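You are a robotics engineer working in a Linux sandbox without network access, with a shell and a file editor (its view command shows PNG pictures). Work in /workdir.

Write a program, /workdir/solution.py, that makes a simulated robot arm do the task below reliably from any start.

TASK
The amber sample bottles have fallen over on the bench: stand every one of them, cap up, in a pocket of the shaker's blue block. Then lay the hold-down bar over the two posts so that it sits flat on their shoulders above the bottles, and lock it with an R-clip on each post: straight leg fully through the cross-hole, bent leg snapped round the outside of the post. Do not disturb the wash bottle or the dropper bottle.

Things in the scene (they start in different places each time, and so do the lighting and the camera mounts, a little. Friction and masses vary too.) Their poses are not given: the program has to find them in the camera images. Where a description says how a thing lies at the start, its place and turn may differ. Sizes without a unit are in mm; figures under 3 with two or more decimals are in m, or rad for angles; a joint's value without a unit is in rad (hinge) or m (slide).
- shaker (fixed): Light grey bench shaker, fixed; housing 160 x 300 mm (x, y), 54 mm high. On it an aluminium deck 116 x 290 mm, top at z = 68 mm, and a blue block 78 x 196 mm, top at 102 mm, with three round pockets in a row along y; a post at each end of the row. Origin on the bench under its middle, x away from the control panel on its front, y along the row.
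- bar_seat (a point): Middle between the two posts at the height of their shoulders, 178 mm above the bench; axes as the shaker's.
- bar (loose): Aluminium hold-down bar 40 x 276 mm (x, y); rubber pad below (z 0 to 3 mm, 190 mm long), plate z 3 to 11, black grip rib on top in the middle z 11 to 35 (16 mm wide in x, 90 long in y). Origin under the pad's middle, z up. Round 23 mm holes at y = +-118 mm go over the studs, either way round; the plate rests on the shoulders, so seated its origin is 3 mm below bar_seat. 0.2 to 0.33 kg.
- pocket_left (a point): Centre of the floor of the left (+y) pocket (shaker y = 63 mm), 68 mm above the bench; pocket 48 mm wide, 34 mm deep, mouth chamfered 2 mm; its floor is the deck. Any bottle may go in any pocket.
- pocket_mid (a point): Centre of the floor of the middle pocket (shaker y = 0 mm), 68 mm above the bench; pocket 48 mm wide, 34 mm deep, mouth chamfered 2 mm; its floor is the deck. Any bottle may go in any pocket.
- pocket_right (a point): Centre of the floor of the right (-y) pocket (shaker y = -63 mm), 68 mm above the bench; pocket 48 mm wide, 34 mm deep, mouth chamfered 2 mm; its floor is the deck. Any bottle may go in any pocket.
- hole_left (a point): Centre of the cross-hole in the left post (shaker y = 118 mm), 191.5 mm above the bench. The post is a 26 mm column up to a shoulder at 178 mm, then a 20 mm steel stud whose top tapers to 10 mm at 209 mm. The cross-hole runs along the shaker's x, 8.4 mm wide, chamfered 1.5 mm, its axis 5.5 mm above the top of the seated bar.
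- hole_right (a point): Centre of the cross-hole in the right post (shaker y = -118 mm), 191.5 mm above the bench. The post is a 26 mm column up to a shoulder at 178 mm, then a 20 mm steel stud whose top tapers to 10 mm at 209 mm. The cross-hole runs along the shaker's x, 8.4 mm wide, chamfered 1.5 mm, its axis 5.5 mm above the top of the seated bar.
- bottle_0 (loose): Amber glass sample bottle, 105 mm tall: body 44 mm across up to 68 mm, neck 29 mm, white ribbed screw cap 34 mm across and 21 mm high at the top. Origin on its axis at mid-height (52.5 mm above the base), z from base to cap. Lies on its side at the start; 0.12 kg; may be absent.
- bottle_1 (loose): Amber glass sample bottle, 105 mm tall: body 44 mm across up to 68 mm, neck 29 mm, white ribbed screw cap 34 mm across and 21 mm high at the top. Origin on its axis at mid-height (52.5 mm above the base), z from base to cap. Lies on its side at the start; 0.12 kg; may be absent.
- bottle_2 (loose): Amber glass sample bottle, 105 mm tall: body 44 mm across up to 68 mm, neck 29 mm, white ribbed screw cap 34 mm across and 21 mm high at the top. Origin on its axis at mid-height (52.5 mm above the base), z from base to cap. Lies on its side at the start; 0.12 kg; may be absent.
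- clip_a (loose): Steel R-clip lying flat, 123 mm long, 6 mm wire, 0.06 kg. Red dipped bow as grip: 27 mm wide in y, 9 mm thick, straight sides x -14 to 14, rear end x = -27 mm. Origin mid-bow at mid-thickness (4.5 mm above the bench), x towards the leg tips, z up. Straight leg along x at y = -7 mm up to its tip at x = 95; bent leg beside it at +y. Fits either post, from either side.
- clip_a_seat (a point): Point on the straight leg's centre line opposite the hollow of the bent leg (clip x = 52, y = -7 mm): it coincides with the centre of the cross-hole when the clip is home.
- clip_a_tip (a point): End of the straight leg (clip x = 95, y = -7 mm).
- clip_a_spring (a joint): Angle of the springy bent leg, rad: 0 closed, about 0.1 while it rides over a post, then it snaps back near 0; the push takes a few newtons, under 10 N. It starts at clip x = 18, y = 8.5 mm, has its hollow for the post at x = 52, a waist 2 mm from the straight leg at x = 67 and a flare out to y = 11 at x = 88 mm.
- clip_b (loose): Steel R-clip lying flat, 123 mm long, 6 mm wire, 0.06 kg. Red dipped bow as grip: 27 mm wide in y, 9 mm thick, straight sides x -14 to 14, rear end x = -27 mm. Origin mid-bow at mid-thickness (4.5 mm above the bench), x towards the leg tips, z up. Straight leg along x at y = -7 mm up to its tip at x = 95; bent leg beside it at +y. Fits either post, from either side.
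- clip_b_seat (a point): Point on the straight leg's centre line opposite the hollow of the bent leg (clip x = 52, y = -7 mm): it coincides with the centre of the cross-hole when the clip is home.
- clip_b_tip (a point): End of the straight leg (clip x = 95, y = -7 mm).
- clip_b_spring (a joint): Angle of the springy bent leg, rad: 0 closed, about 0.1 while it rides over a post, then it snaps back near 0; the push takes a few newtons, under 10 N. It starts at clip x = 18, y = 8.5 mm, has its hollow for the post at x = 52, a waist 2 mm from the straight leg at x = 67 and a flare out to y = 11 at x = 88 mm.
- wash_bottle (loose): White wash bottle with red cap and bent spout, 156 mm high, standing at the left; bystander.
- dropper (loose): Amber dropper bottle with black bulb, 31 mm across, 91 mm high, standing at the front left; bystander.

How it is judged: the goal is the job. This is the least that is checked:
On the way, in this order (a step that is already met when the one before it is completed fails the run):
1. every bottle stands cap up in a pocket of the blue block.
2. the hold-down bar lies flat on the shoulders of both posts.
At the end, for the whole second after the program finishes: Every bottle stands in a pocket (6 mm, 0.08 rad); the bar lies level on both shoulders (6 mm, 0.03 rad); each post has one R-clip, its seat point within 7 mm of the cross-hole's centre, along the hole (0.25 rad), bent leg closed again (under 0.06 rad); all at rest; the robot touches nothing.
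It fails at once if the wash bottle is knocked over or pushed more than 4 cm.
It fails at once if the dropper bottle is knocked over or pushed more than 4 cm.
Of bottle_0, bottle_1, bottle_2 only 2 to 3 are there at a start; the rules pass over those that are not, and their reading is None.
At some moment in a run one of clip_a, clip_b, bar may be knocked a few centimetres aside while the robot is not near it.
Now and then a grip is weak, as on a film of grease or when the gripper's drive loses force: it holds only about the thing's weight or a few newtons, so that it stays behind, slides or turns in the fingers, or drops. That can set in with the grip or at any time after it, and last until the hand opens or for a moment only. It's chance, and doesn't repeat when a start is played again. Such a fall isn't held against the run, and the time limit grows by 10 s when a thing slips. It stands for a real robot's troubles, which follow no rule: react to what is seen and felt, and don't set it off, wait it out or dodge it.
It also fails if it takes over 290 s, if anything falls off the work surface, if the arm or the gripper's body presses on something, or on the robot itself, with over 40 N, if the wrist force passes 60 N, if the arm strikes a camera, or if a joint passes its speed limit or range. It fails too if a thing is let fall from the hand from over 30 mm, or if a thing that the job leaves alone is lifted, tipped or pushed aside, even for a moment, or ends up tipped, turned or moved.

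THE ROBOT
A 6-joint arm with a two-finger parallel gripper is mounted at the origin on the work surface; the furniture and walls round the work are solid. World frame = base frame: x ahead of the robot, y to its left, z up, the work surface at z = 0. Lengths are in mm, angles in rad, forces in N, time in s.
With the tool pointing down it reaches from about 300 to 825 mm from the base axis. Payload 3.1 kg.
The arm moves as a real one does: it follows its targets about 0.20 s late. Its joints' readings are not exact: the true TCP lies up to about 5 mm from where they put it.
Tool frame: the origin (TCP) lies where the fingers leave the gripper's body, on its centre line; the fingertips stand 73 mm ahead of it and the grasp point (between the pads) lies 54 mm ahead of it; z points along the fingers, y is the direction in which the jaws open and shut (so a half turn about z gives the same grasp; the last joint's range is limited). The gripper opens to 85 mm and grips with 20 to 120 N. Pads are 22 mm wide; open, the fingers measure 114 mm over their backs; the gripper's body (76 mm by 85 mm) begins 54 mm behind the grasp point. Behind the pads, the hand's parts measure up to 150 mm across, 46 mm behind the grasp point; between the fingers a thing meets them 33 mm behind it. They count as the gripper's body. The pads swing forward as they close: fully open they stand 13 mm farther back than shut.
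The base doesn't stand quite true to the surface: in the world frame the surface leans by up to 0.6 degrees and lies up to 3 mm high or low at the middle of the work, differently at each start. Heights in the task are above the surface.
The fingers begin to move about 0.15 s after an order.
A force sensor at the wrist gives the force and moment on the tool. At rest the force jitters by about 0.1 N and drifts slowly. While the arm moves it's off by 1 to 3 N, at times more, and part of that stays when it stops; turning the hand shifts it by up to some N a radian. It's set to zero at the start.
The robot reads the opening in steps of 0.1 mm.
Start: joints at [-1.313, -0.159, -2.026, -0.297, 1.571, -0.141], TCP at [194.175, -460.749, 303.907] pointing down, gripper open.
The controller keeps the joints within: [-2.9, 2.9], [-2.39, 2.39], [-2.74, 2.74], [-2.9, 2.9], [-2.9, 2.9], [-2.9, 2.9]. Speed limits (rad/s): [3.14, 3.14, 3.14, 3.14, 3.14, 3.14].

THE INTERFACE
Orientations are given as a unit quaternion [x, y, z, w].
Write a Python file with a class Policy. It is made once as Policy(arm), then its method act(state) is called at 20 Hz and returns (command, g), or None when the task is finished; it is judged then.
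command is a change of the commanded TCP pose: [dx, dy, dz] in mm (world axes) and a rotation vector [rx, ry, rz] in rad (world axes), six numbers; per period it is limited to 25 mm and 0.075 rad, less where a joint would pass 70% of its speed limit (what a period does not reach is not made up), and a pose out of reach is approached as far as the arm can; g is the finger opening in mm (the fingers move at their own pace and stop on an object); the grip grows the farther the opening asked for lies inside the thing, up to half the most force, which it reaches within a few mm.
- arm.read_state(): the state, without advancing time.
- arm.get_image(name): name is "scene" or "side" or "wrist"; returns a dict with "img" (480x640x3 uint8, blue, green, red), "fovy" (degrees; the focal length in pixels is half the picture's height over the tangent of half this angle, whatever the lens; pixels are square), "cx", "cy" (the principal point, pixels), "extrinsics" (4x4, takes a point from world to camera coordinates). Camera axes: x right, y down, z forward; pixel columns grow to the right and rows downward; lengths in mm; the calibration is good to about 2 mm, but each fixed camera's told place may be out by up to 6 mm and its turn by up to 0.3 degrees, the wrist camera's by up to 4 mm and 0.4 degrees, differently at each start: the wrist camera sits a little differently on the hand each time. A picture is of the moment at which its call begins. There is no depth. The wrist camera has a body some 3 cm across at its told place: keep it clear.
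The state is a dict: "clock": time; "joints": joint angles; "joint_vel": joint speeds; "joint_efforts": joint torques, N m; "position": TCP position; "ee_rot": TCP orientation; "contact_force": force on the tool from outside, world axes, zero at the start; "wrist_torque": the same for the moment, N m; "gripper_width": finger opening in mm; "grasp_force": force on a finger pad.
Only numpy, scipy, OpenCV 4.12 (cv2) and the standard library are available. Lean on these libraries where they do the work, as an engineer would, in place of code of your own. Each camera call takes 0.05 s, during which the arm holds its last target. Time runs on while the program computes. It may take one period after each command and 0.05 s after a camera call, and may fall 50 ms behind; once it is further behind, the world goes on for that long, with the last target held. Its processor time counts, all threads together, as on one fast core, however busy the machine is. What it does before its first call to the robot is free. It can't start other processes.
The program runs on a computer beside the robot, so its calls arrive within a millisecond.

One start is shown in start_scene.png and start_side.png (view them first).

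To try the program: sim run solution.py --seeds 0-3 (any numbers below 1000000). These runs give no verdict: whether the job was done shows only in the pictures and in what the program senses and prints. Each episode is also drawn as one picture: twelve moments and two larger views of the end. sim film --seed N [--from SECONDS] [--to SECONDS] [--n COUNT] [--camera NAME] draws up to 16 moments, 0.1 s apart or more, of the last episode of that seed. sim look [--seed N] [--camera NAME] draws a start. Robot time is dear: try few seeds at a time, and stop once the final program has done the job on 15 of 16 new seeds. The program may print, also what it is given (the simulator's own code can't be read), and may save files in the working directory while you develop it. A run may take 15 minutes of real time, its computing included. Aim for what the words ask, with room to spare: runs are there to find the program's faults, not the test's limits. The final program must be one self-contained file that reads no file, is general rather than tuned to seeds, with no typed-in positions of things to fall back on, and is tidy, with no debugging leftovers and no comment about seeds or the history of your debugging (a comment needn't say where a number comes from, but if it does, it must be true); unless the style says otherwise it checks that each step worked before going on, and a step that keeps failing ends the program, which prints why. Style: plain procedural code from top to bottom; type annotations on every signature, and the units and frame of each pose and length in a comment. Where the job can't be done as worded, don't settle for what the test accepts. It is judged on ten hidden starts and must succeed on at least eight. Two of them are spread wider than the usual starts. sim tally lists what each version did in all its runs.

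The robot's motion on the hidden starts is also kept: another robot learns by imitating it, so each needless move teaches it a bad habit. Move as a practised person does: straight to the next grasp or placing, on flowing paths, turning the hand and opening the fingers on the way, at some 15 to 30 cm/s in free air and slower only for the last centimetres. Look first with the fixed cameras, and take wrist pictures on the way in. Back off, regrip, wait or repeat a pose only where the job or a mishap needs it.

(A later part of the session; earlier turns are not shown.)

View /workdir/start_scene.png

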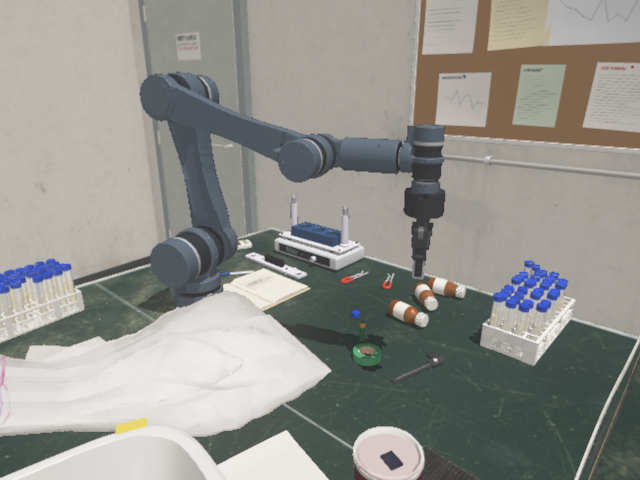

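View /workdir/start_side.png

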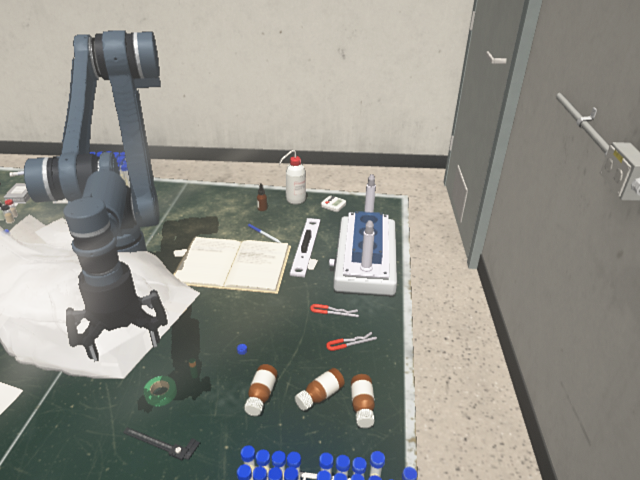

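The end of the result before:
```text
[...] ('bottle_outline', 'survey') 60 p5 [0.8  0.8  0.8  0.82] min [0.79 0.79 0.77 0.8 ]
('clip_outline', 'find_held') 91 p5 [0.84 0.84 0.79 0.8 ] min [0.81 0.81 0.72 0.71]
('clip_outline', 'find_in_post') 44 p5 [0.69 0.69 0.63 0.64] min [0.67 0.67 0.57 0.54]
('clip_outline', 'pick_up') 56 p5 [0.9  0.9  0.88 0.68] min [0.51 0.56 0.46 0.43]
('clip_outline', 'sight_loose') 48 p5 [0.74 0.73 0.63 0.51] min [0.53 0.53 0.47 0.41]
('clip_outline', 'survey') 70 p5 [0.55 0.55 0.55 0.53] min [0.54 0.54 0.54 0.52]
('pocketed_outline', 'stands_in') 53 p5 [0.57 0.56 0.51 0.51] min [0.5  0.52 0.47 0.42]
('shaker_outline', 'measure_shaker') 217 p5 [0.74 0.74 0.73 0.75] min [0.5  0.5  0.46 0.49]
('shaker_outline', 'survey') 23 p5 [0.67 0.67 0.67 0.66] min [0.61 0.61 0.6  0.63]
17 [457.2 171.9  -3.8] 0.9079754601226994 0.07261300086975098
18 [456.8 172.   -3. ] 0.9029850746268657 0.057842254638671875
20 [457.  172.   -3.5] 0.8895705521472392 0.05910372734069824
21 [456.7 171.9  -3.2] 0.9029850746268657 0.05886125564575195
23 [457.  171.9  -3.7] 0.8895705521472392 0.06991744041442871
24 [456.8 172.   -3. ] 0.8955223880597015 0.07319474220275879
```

```bash
cd /workdir && md5sum solution.py; python3 -m pyflakes solution.py; sim run solution.py --seeds 102-107 | grep -v -e printed -e drawn
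```

```text
8c6367393fa50b7577753ae29ec34605  solution.py
seed 102: ran (44.92 s, 0.32 s of it while the program computed)
  peaks (forces smoothed over 0.04 s; joint_speed as a share of its limit): {'wrist_N': 13.23, 'joint_speed': 0.55}
    Done: 2 bottles stand in the block and the bar is locked on both posts.
seed 103: ran (53.99 s, 0.29 s of it while the program computed)
  peaks (forces smoothed over 0.04 s; joint_speed as a share of its limit): {'wrist_N': 8.34, 'joint_speed': 0.6}
    Done: 3 bottles stand in the block and the bar is locked on both posts.
seed 104: ran (49.53 s, 0.23 s of it while the program computed)
  peaks (forces smoothed over 0.04 s; joint_speed as a share of its limit): {'wrist_N': 9.64, 'joint_speed': 0.59}
    At 12.7 s the grip on the bottle is weak.
    At 24.2 s the grip on the bar is weak.
    Done: 2 bottles stand in the block and the bar is locked on both posts.
seed 105: ran (48.12 s, 0.12 s of it while the program computed)
  peaks (forces smoothed over 0.04 s; joint_speed as a share of its limit): {'wrist_N': 8.89, 'joint_speed': 0.6}
    At 12.8 s the grip on the bottle is weak.
    At 31.0 s the grip on the clip is weak.
    Done: 2 bottles stand in the block and the bar is locked on both posts.
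seed 106: ran (53.29 s, 0.24 s of it while the program computed)
  peaks (forces smoothed over 0.04 s; joint_speed as a share of its limit): {'wrist_N': 10.46, 'joint_speed': 0.6}
    Done: 3 bottles stand in the block and the bar is locked on both posts.
seed 107: ran (54.67 s, 0.17 s of it while the program computed)
  peaks (forces smoothed over 0.04 s; joint_speed as a share of its limit): {'wrist_N': 9.11, 'joint_speed': 0.59}
    Done: 3 bottles stand in the block and the bar is locked on both posts.
6 run
```

```bash
cd /workdir && cat > ends.py <<'E'
import cv2,sys,glob,os,numpy as np
ims=[]
for s in sys.argv[1:]:
    f=max(glob.glob(f'pics/film_*_{s}.png'),key=os.path.getmtime);im=cv2.imread(f)[675:]
    side=cv2.resize(im[100:340,860:1180],(600,450));t=np.hstack([im[:,:600],side]);cv2.putText(t,s,(10,440),0,1,(0,255,255),2);ims.append(t)
if len(ims)%2: ims.append(0*ims[0])
cv2.imwrite('a.png',np.vstack([np.hstack(ims[i:i+2]) for i in range(0,len(ims),2)]))
E
python3 ends.py 102 103 104 105 106 107
```

View /workdir/a.png

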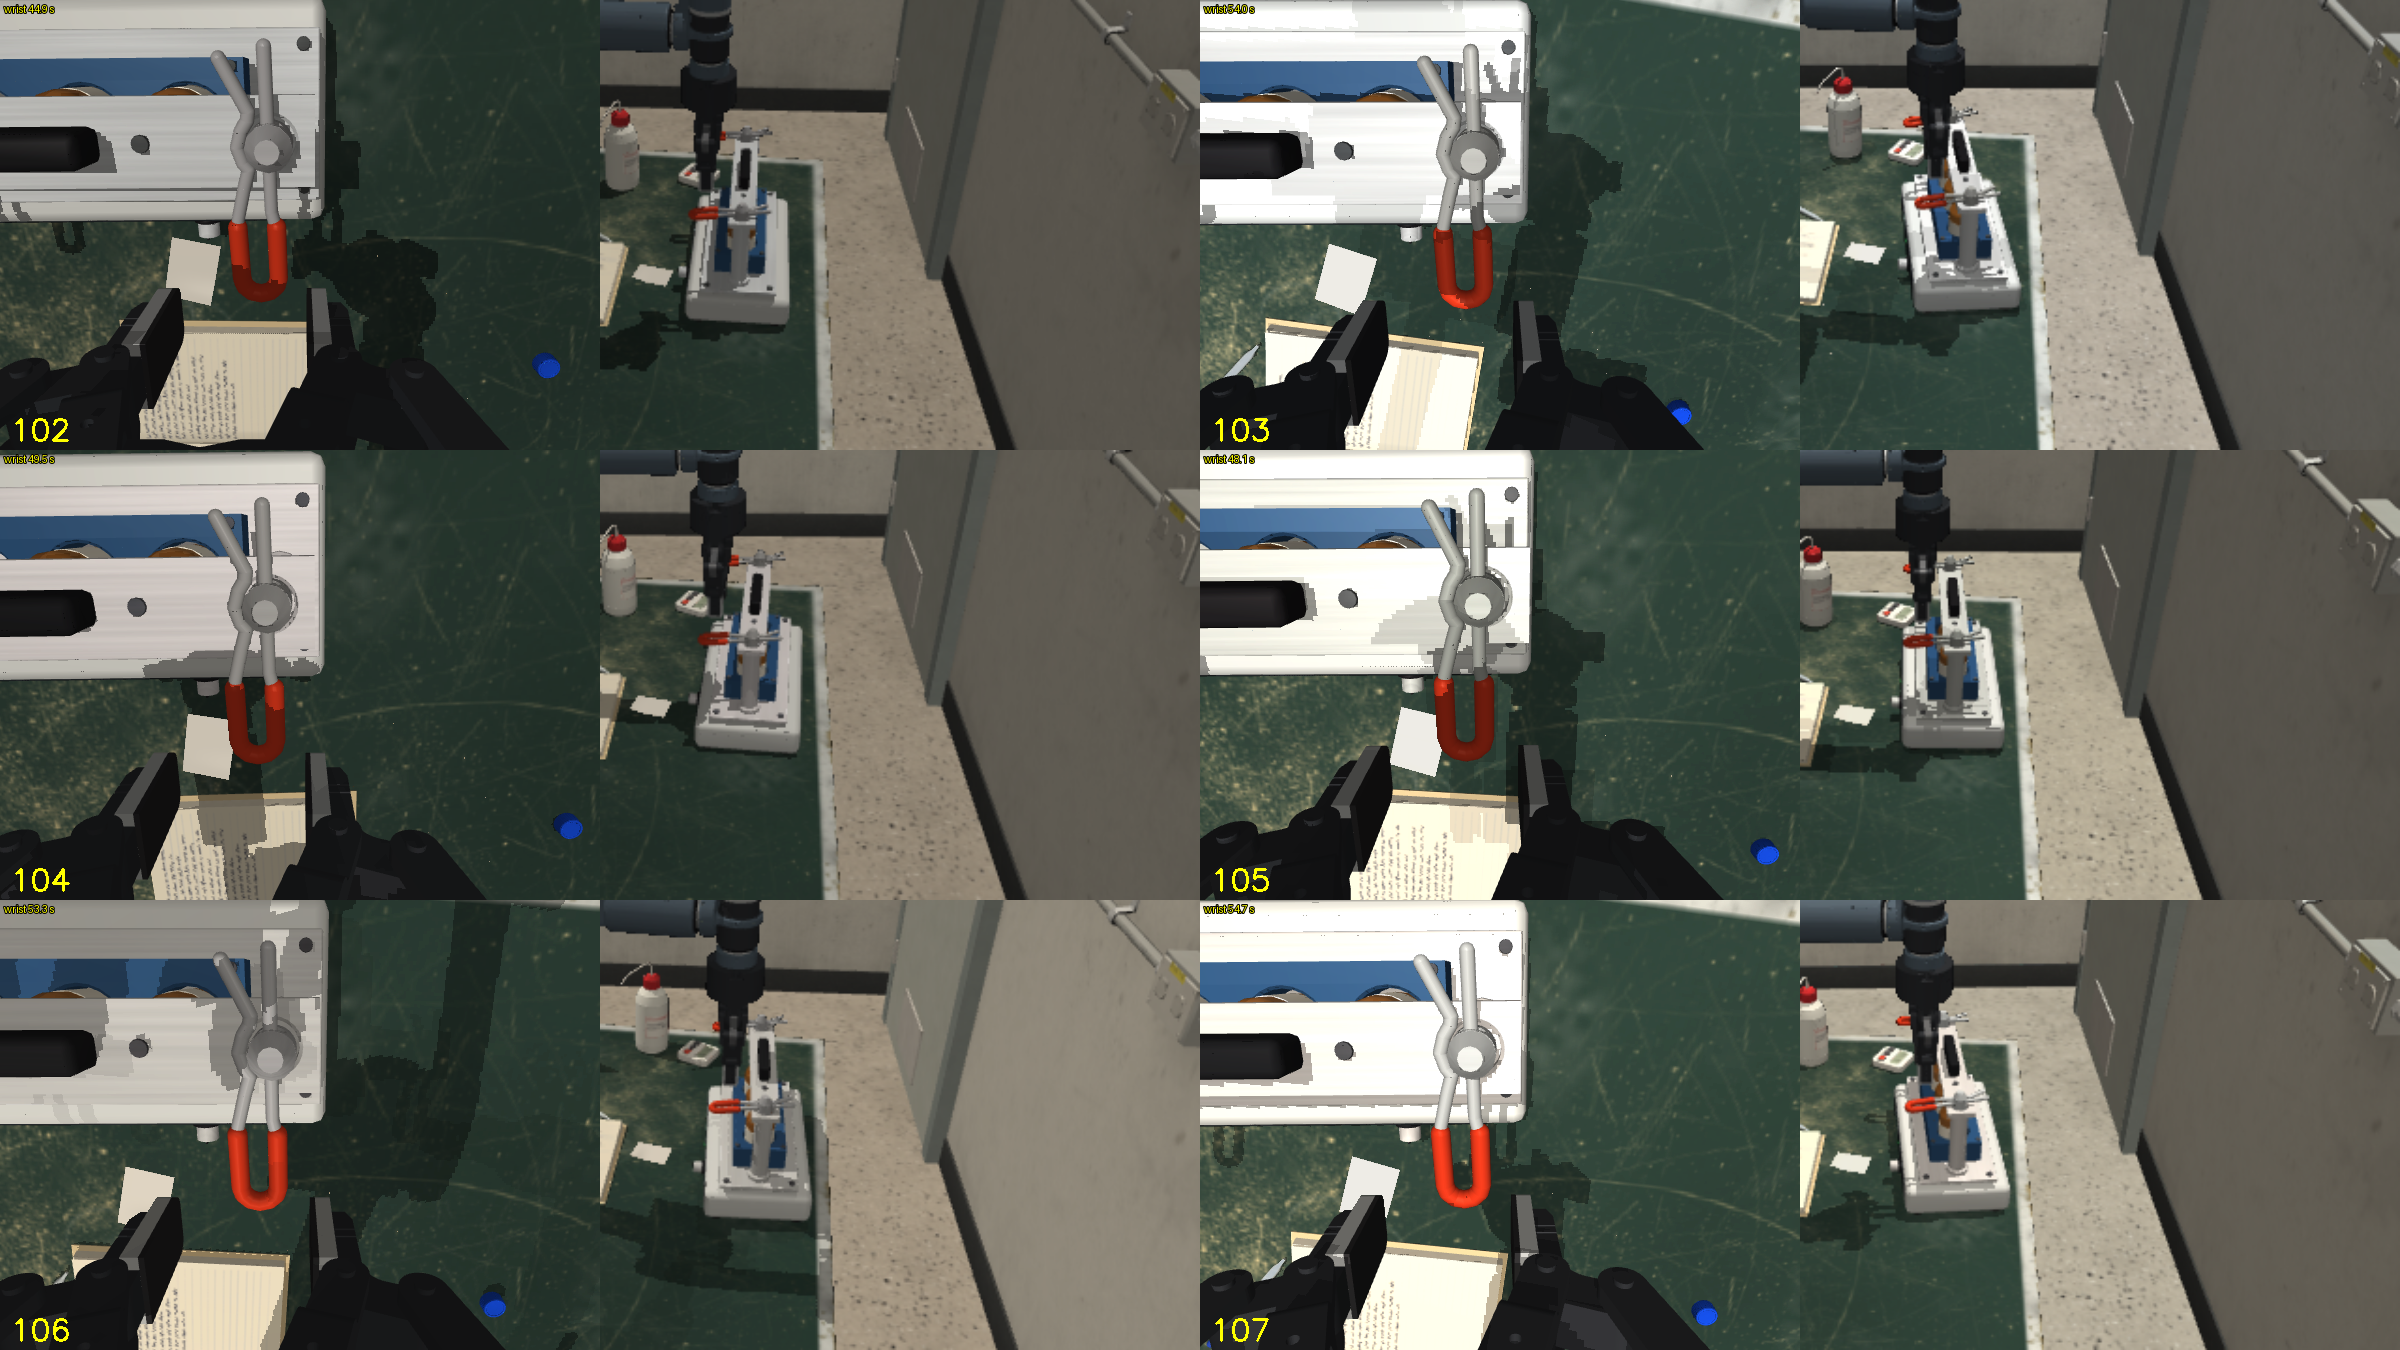

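```bash
cd /workdir && sim run solution.py --seeds 108-111 | grep -v -e printed -e drawn; sed -i 's/side=cv2.resize(im\[100:340,860:1180\],(600,450))/side=im[:,600:]/' ends.py; python3 ends.py 104 105 108 109 110 111
```

View /workdir/a.png

```text
seed 108: ran (57.91 s, 0.11 s of it while the program computed)
  peaks (forces smoothed over 0.04 s; joint_speed as a share of its limit): {'wrist_N': 11.34, 'joint_speed': 0.62}
    At 13.7 s the grip on the bottle is weak.
    At 24.6 s the grip on the bottle is weak.
    Done: 3 bottles stand in the block and the bar is locked on both posts.
seed 109: ran (43.3 s, 0.4 s of it while the program computed)
  peaks (forces smoothed over 0.04 s; joint_speed as a share of its limit): {'wrist_N': 12.16, 'joint_speed': 0.61}
    Done: 2 bottles stand in the block and the bar is locked on both posts.
seed 110: ran (54.17 s, 0.12 s of it while the program computed)
  peaks (forces smoothed over 0.04 s; joint_speed as a share of its limit): {'wrist_N': 10.05, 'joint_speed': 0.61}
    At 3.6 s the grip on the bottle is weak.
    Done: 3 bottles stand in the block and the bar is locked on both posts.
seed 111: ran (55.48 s, 0.23 s of it while the program computed)
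  peaks (forces smoothed over 0.04 s; joint_speed as a share of its limit): {'wrist_N': 12.54, 'joint_speed': 0.6}
    Done: 3 bottles stand in the block and the bar is locked on both posts.
4 run
```

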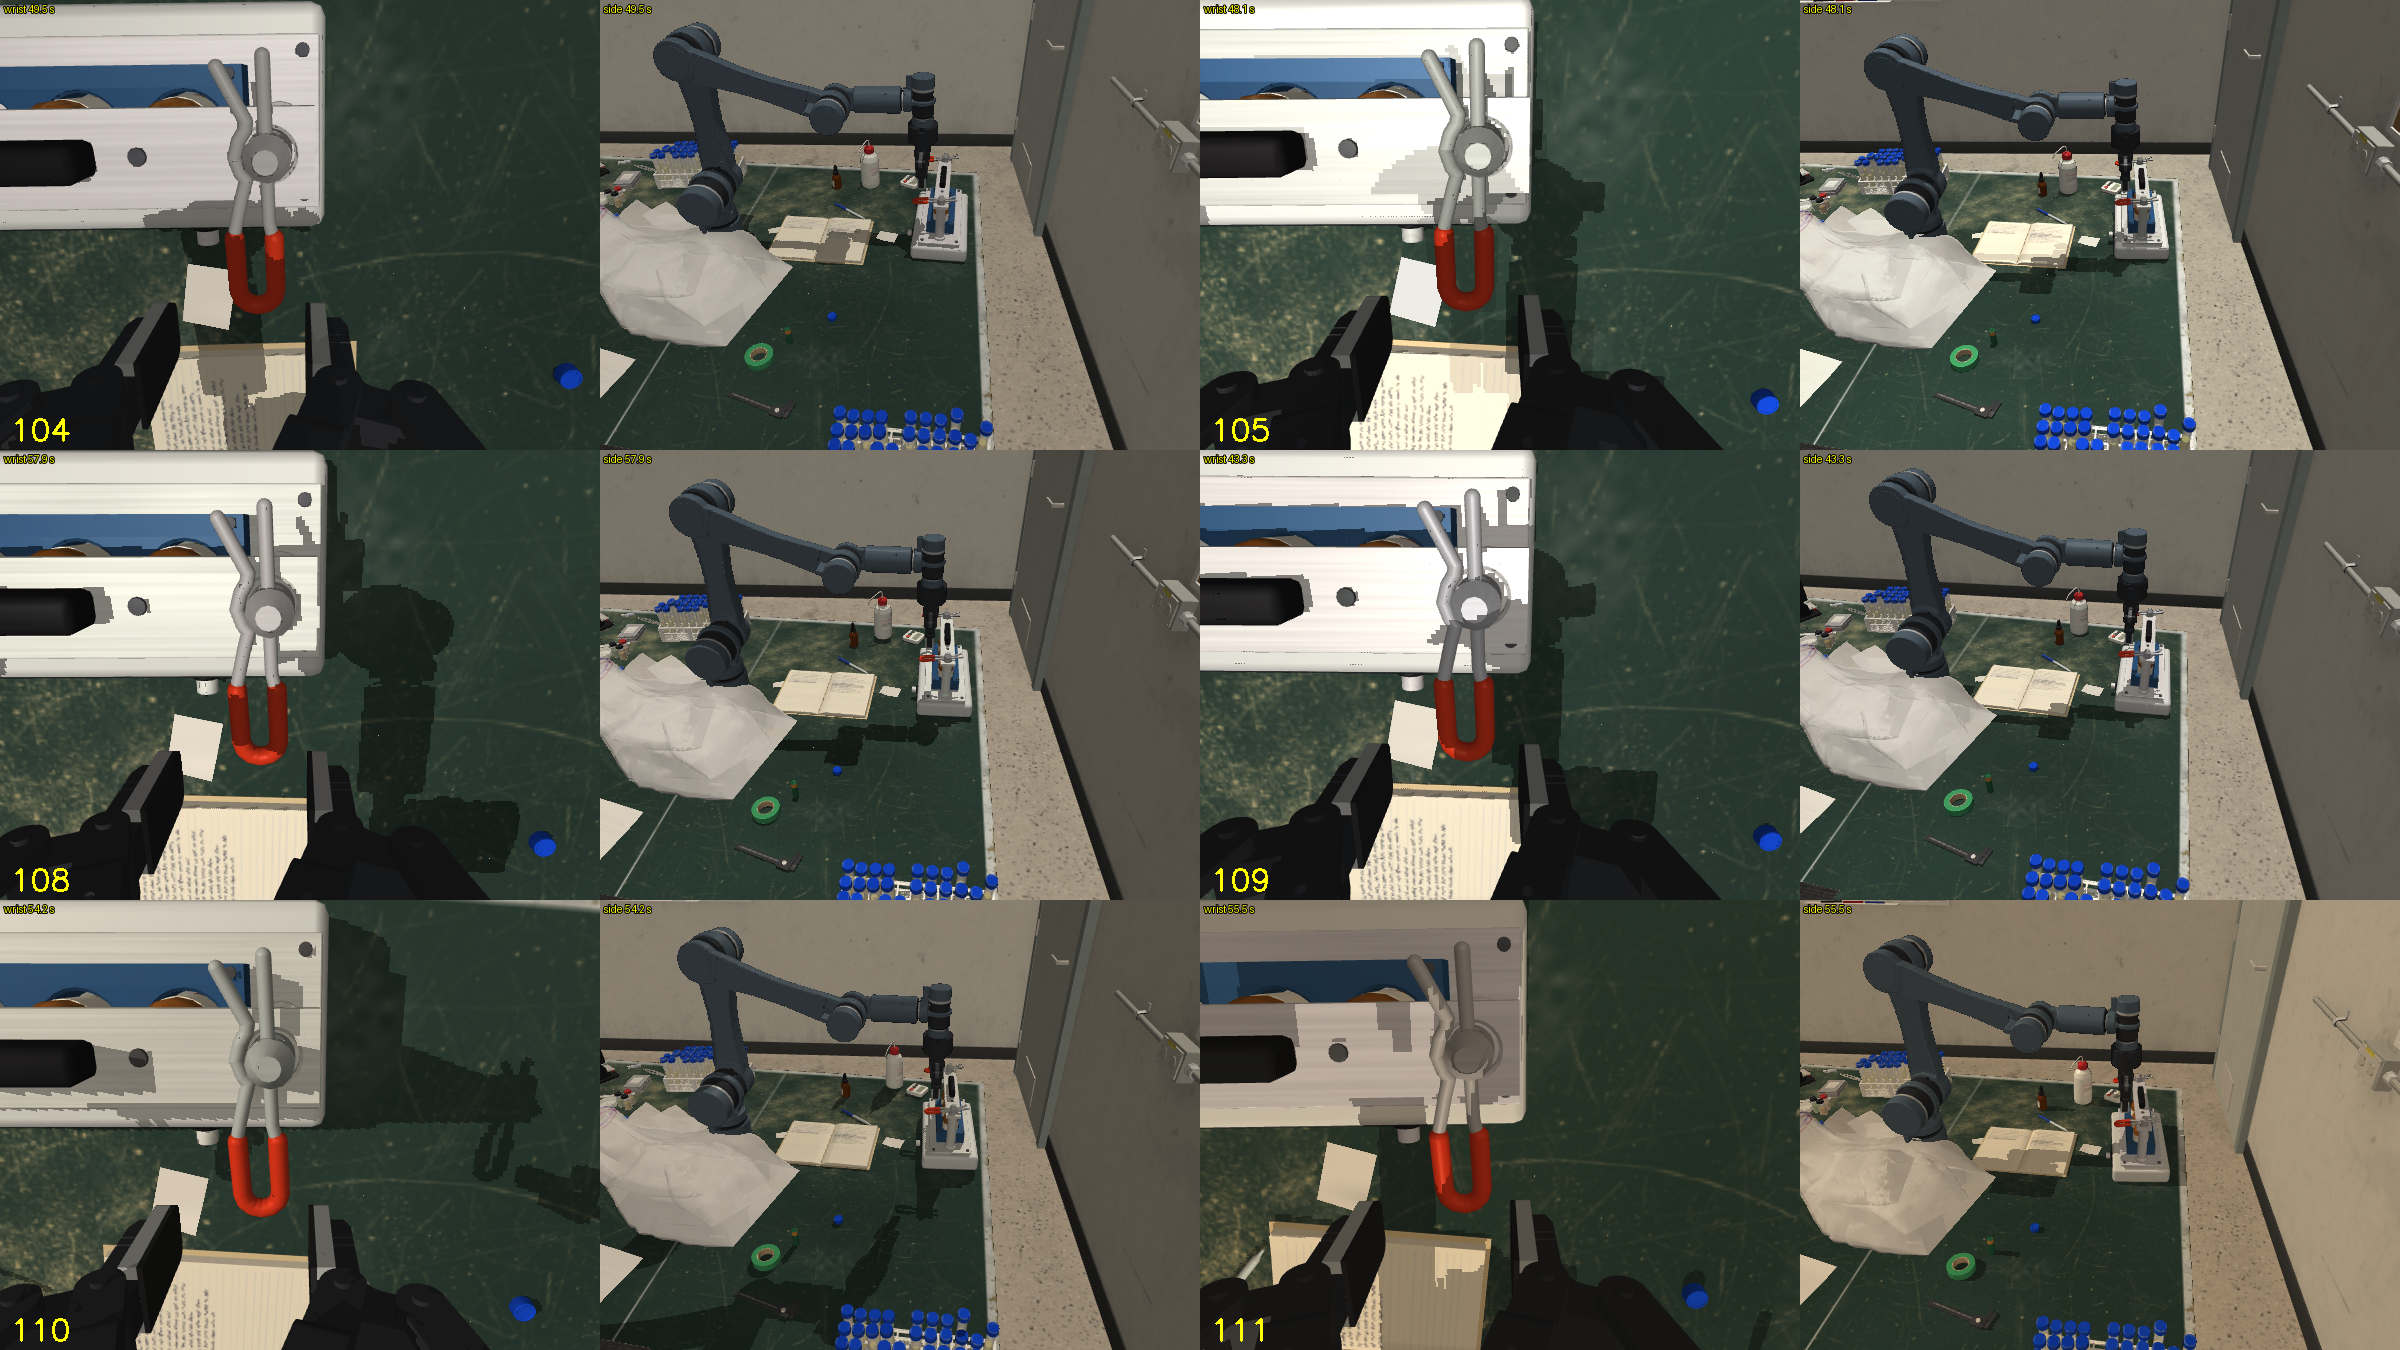

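```bash
cd /workdir && sim run solution.py --seeds 112-115 | grep -v -e printed -e drawn; python3 ends.py 112 113 114 115
```

View /workdir/a.png

```text
seed 112: ran (48.66 s, 0.21 s of it while the program computed)
  peaks (forces smoothed over 0.04 s; joint_speed as a share of its limit): {'wrist_N': 18.67, 'joint_speed': 0.61}
    At 17.5 s the bottle caught on the pocket's mouth.
    At 30.0 s the grip on the clip is weak.
    Done: 2 bottles stand in the block and the bar is locked on both posts.
seed 113: ran (42.11 s, 0.21 s of it while the program computed)
  peaks (forces smoothed over 0.04 s; joint_speed as a share of its limit): {'wrist_N': 13.17, 'joint_speed': 0.6}
    Done: 2 bottles stand in the block and the bar is locked on both posts.
seed 114: ran (54.33 s, 0.23 s of it while the program computed)
  peaks (forces smoothed over 0.04 s; joint_speed as a share of its limit): {'wrist_N': 12.01, 'joint_speed': 0.6}
    At 37.3 s the grip on the clip is weak.
    At 41.8 s the clip has slipped in the fingers.
    Done: 2 bottles stand in the block and the bar is locked on both posts.
seed 115: ran (43.04 s, 0.14 s of it while the program computed)
  peaks (forces smoothed over 0.04 s; joint_speed as a share of its limit): {'wrist_N': 9.46, 'joint_speed': 0.61}
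    Done: 2 bottles stand in the block and the bar is locked on both posts.
4 run
```

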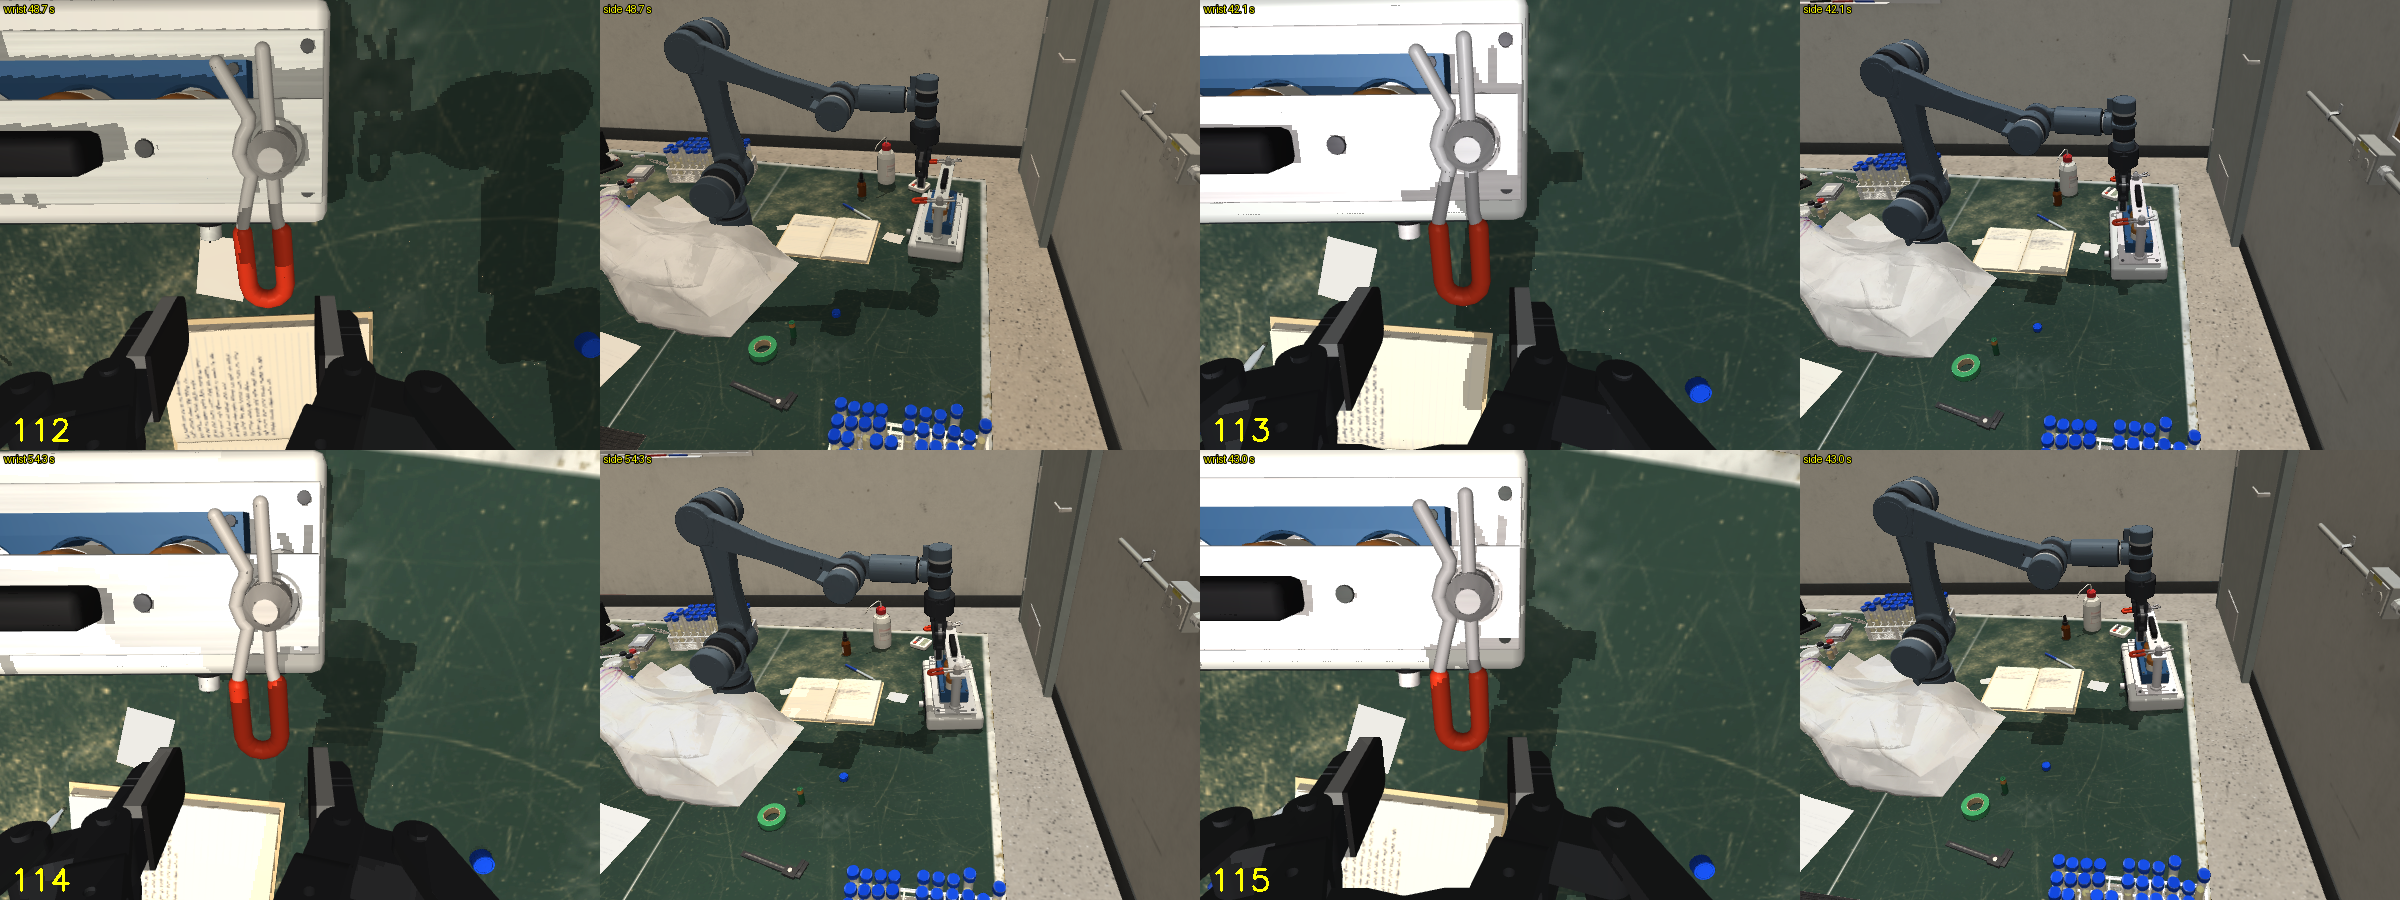

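```bash
cd /workdir && sim run solution.py --seeds 116-119 | grep -v -e printed -e drawn; python3 ends.py 116 117 118 119; sim film --seed 114 --from 39.5 --to 47 --n 16 --camera side | tee f.txt; cp $(grep -o '/workdir/[^ ]*png' f.txt | tail -1) b.png
```

View /workdir/a.png

View /workdir/b.png

```text
seed 116: ran (46.05 s, 0.2 s of it while the program computed)
  peaks (forces smoothed over 0.04 s; joint_speed as a share of its limit): {'wrist_N': 5.18, 'joint_speed': 0.6}
    At 13.1 s the grip on the bottle is weak.
    Done: 2 bottles stand in the block and the bar is locked on both posts.
seed 117: ran (43.93 s, 0.12 s of it while the program computed)
  peaks (forces smoothed over 0.04 s; joint_speed as a share of its limit): {'wrist_N': 12.64, 'joint_speed': 0.59}
    Done: 2 bottles stand in the block and the bar is locked on both posts.
seed 118: ran (43.63 s, 0.17 s of it while the program computed)
  peaks (forces smoothed over 0.04 s; joint_speed as a share of its limit): {'wrist_N': 11.65, 'joint_speed': 0.6}
    Done: 2 bottles stand in the block and the bar is locked on both posts.
seed 119: ran (58.59 s, 0.14 s of it while the program computed)
  peaks (forces smoothed over 0.04 s; joint_speed as a share of its limit): {'wrist_N': 12.68, 'joint_speed': 0.61}
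    At 31.4 s the grip on the bar is weak.
    At 50.1 s the grip on the clip is weak.
    Done: 3 bottles stand in the block and the bar is locked on both posts.
4 run
picture: /workdir/pics/part_2_114.png
```

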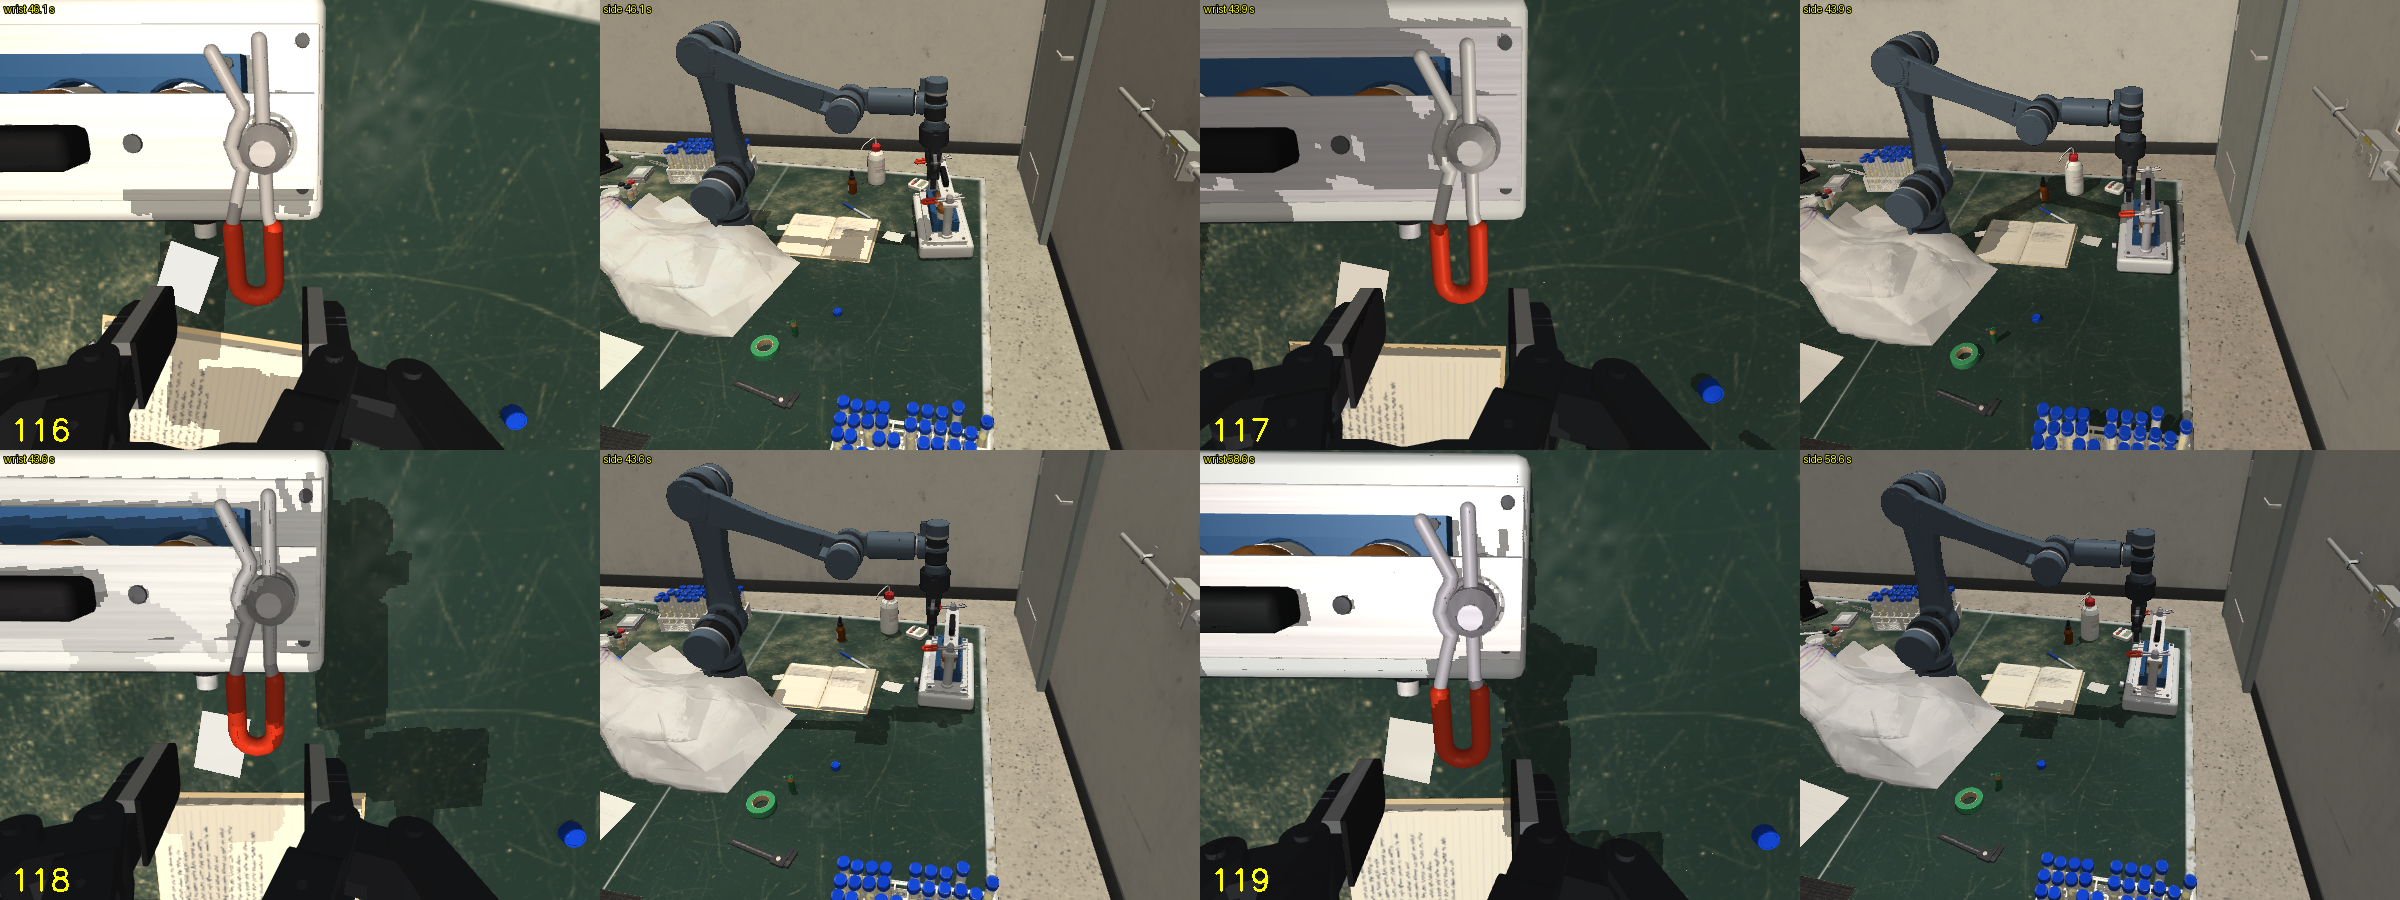

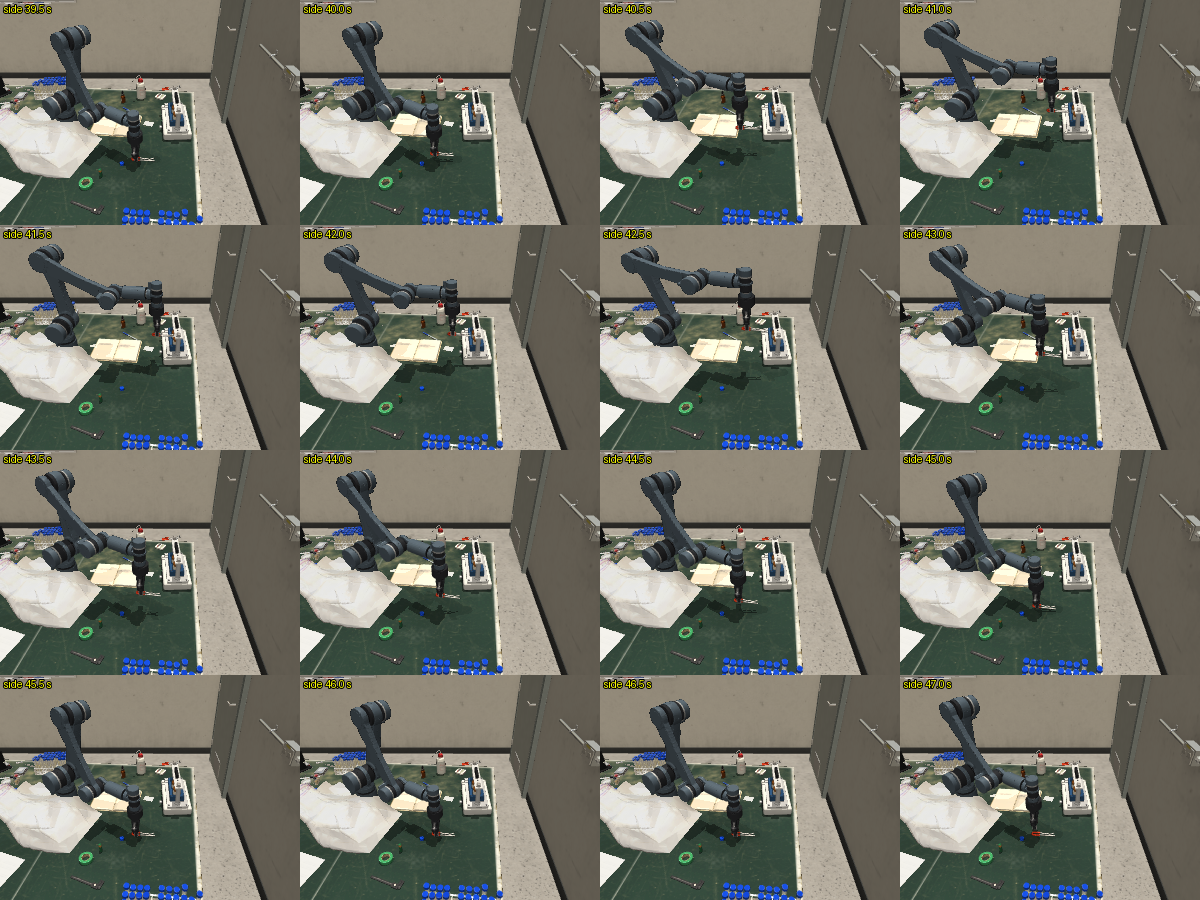

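```bash
cd /workdir && sim tally | cut -c1-330; md5sum solution.py; awk 'length>120' solution.py; python3 -m pyflakes solution.py; grep -n -i -e seed -e debug -e 'open(' solution.py; python3 - <<'E'
import ast
t=ast.parse(open('solution.py').read())
print([n.name for n in ast.walk(t) if isinstance(n,ast.FunctionDef) and (n.returns is None or any(a.annotation is None and a.arg!='self' for a in n.args.args))])
E
```

```text
versions 1-6: 20 runs
version 7, dev.py: 6 runs, on seeds 2-7; peak wrist force 18 N, highest fall 7 mm, largest shift of a thing to be left alone 0 mm
version 8, dev.py: 3 runs, on seeds 2-4; peak wrist force 42 N, highest fall 114 mm, largest shift of a thing to be left alone 0 mm
version 9, dev.py: 4 runs, on seeds 14-17; peak wrist force 14 N, highest fall 2 mm, largest shift of a thing to be left alone 0 mm
version 10, dev.py: 4 runs, on seeds 15,17-19; peak wrist force 19 N, highest fall 2 mm, largest shift of a thing to be left alone 0 mm
version 11, dev.py: 4 runs, on seeds 15,20-22; peak wrist force 19 N, highest fall 2 mm, largest shift of a thing to be left alone 0 mm
version 12, dev.py: 4 runs, on seeds 23-26; peak wrist force 18 N, highest fall 2 mm, largest shift of a thing to be left alone 0 mm
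version 13, dev.py: 2 runs, on seeds 2-3; peak wrist force 13 N, highest fall 141 mm, largest shift of a thing to be left alone 0 mm
version 14, dev.py: 1 runs, on seeds 21; peak wrist force 14 N, highest fall 5 mm, largest shift of a thing to be left alone 0 mm
version 15, dev.py: 1 runs, on seeds 21; peak wrist force 14 N, highest fall 5 mm, largest shift of a thing to be left alone 0 mm
version 16, solution.py: 4 runs, on seeds 100-103; peak wrist force 14 N, highest fall 2 mm, largest shift of a thing to be left alone 0 mm
version 17, dev.py: 2 runs, on seeds 102-103; peak wrist force 17 N, highest fall 2 mm, largest shift of a thing to be left alone 0 mm
version 18, solution.py as it stands: 18 runs, on seeds 102-119; peak wrist force 19 N, highest fall 2 mm, largest shift of a thing to be left alone 0 mm
8c6367393fa50b7577753ae29ec34605  solution.py
[]
```

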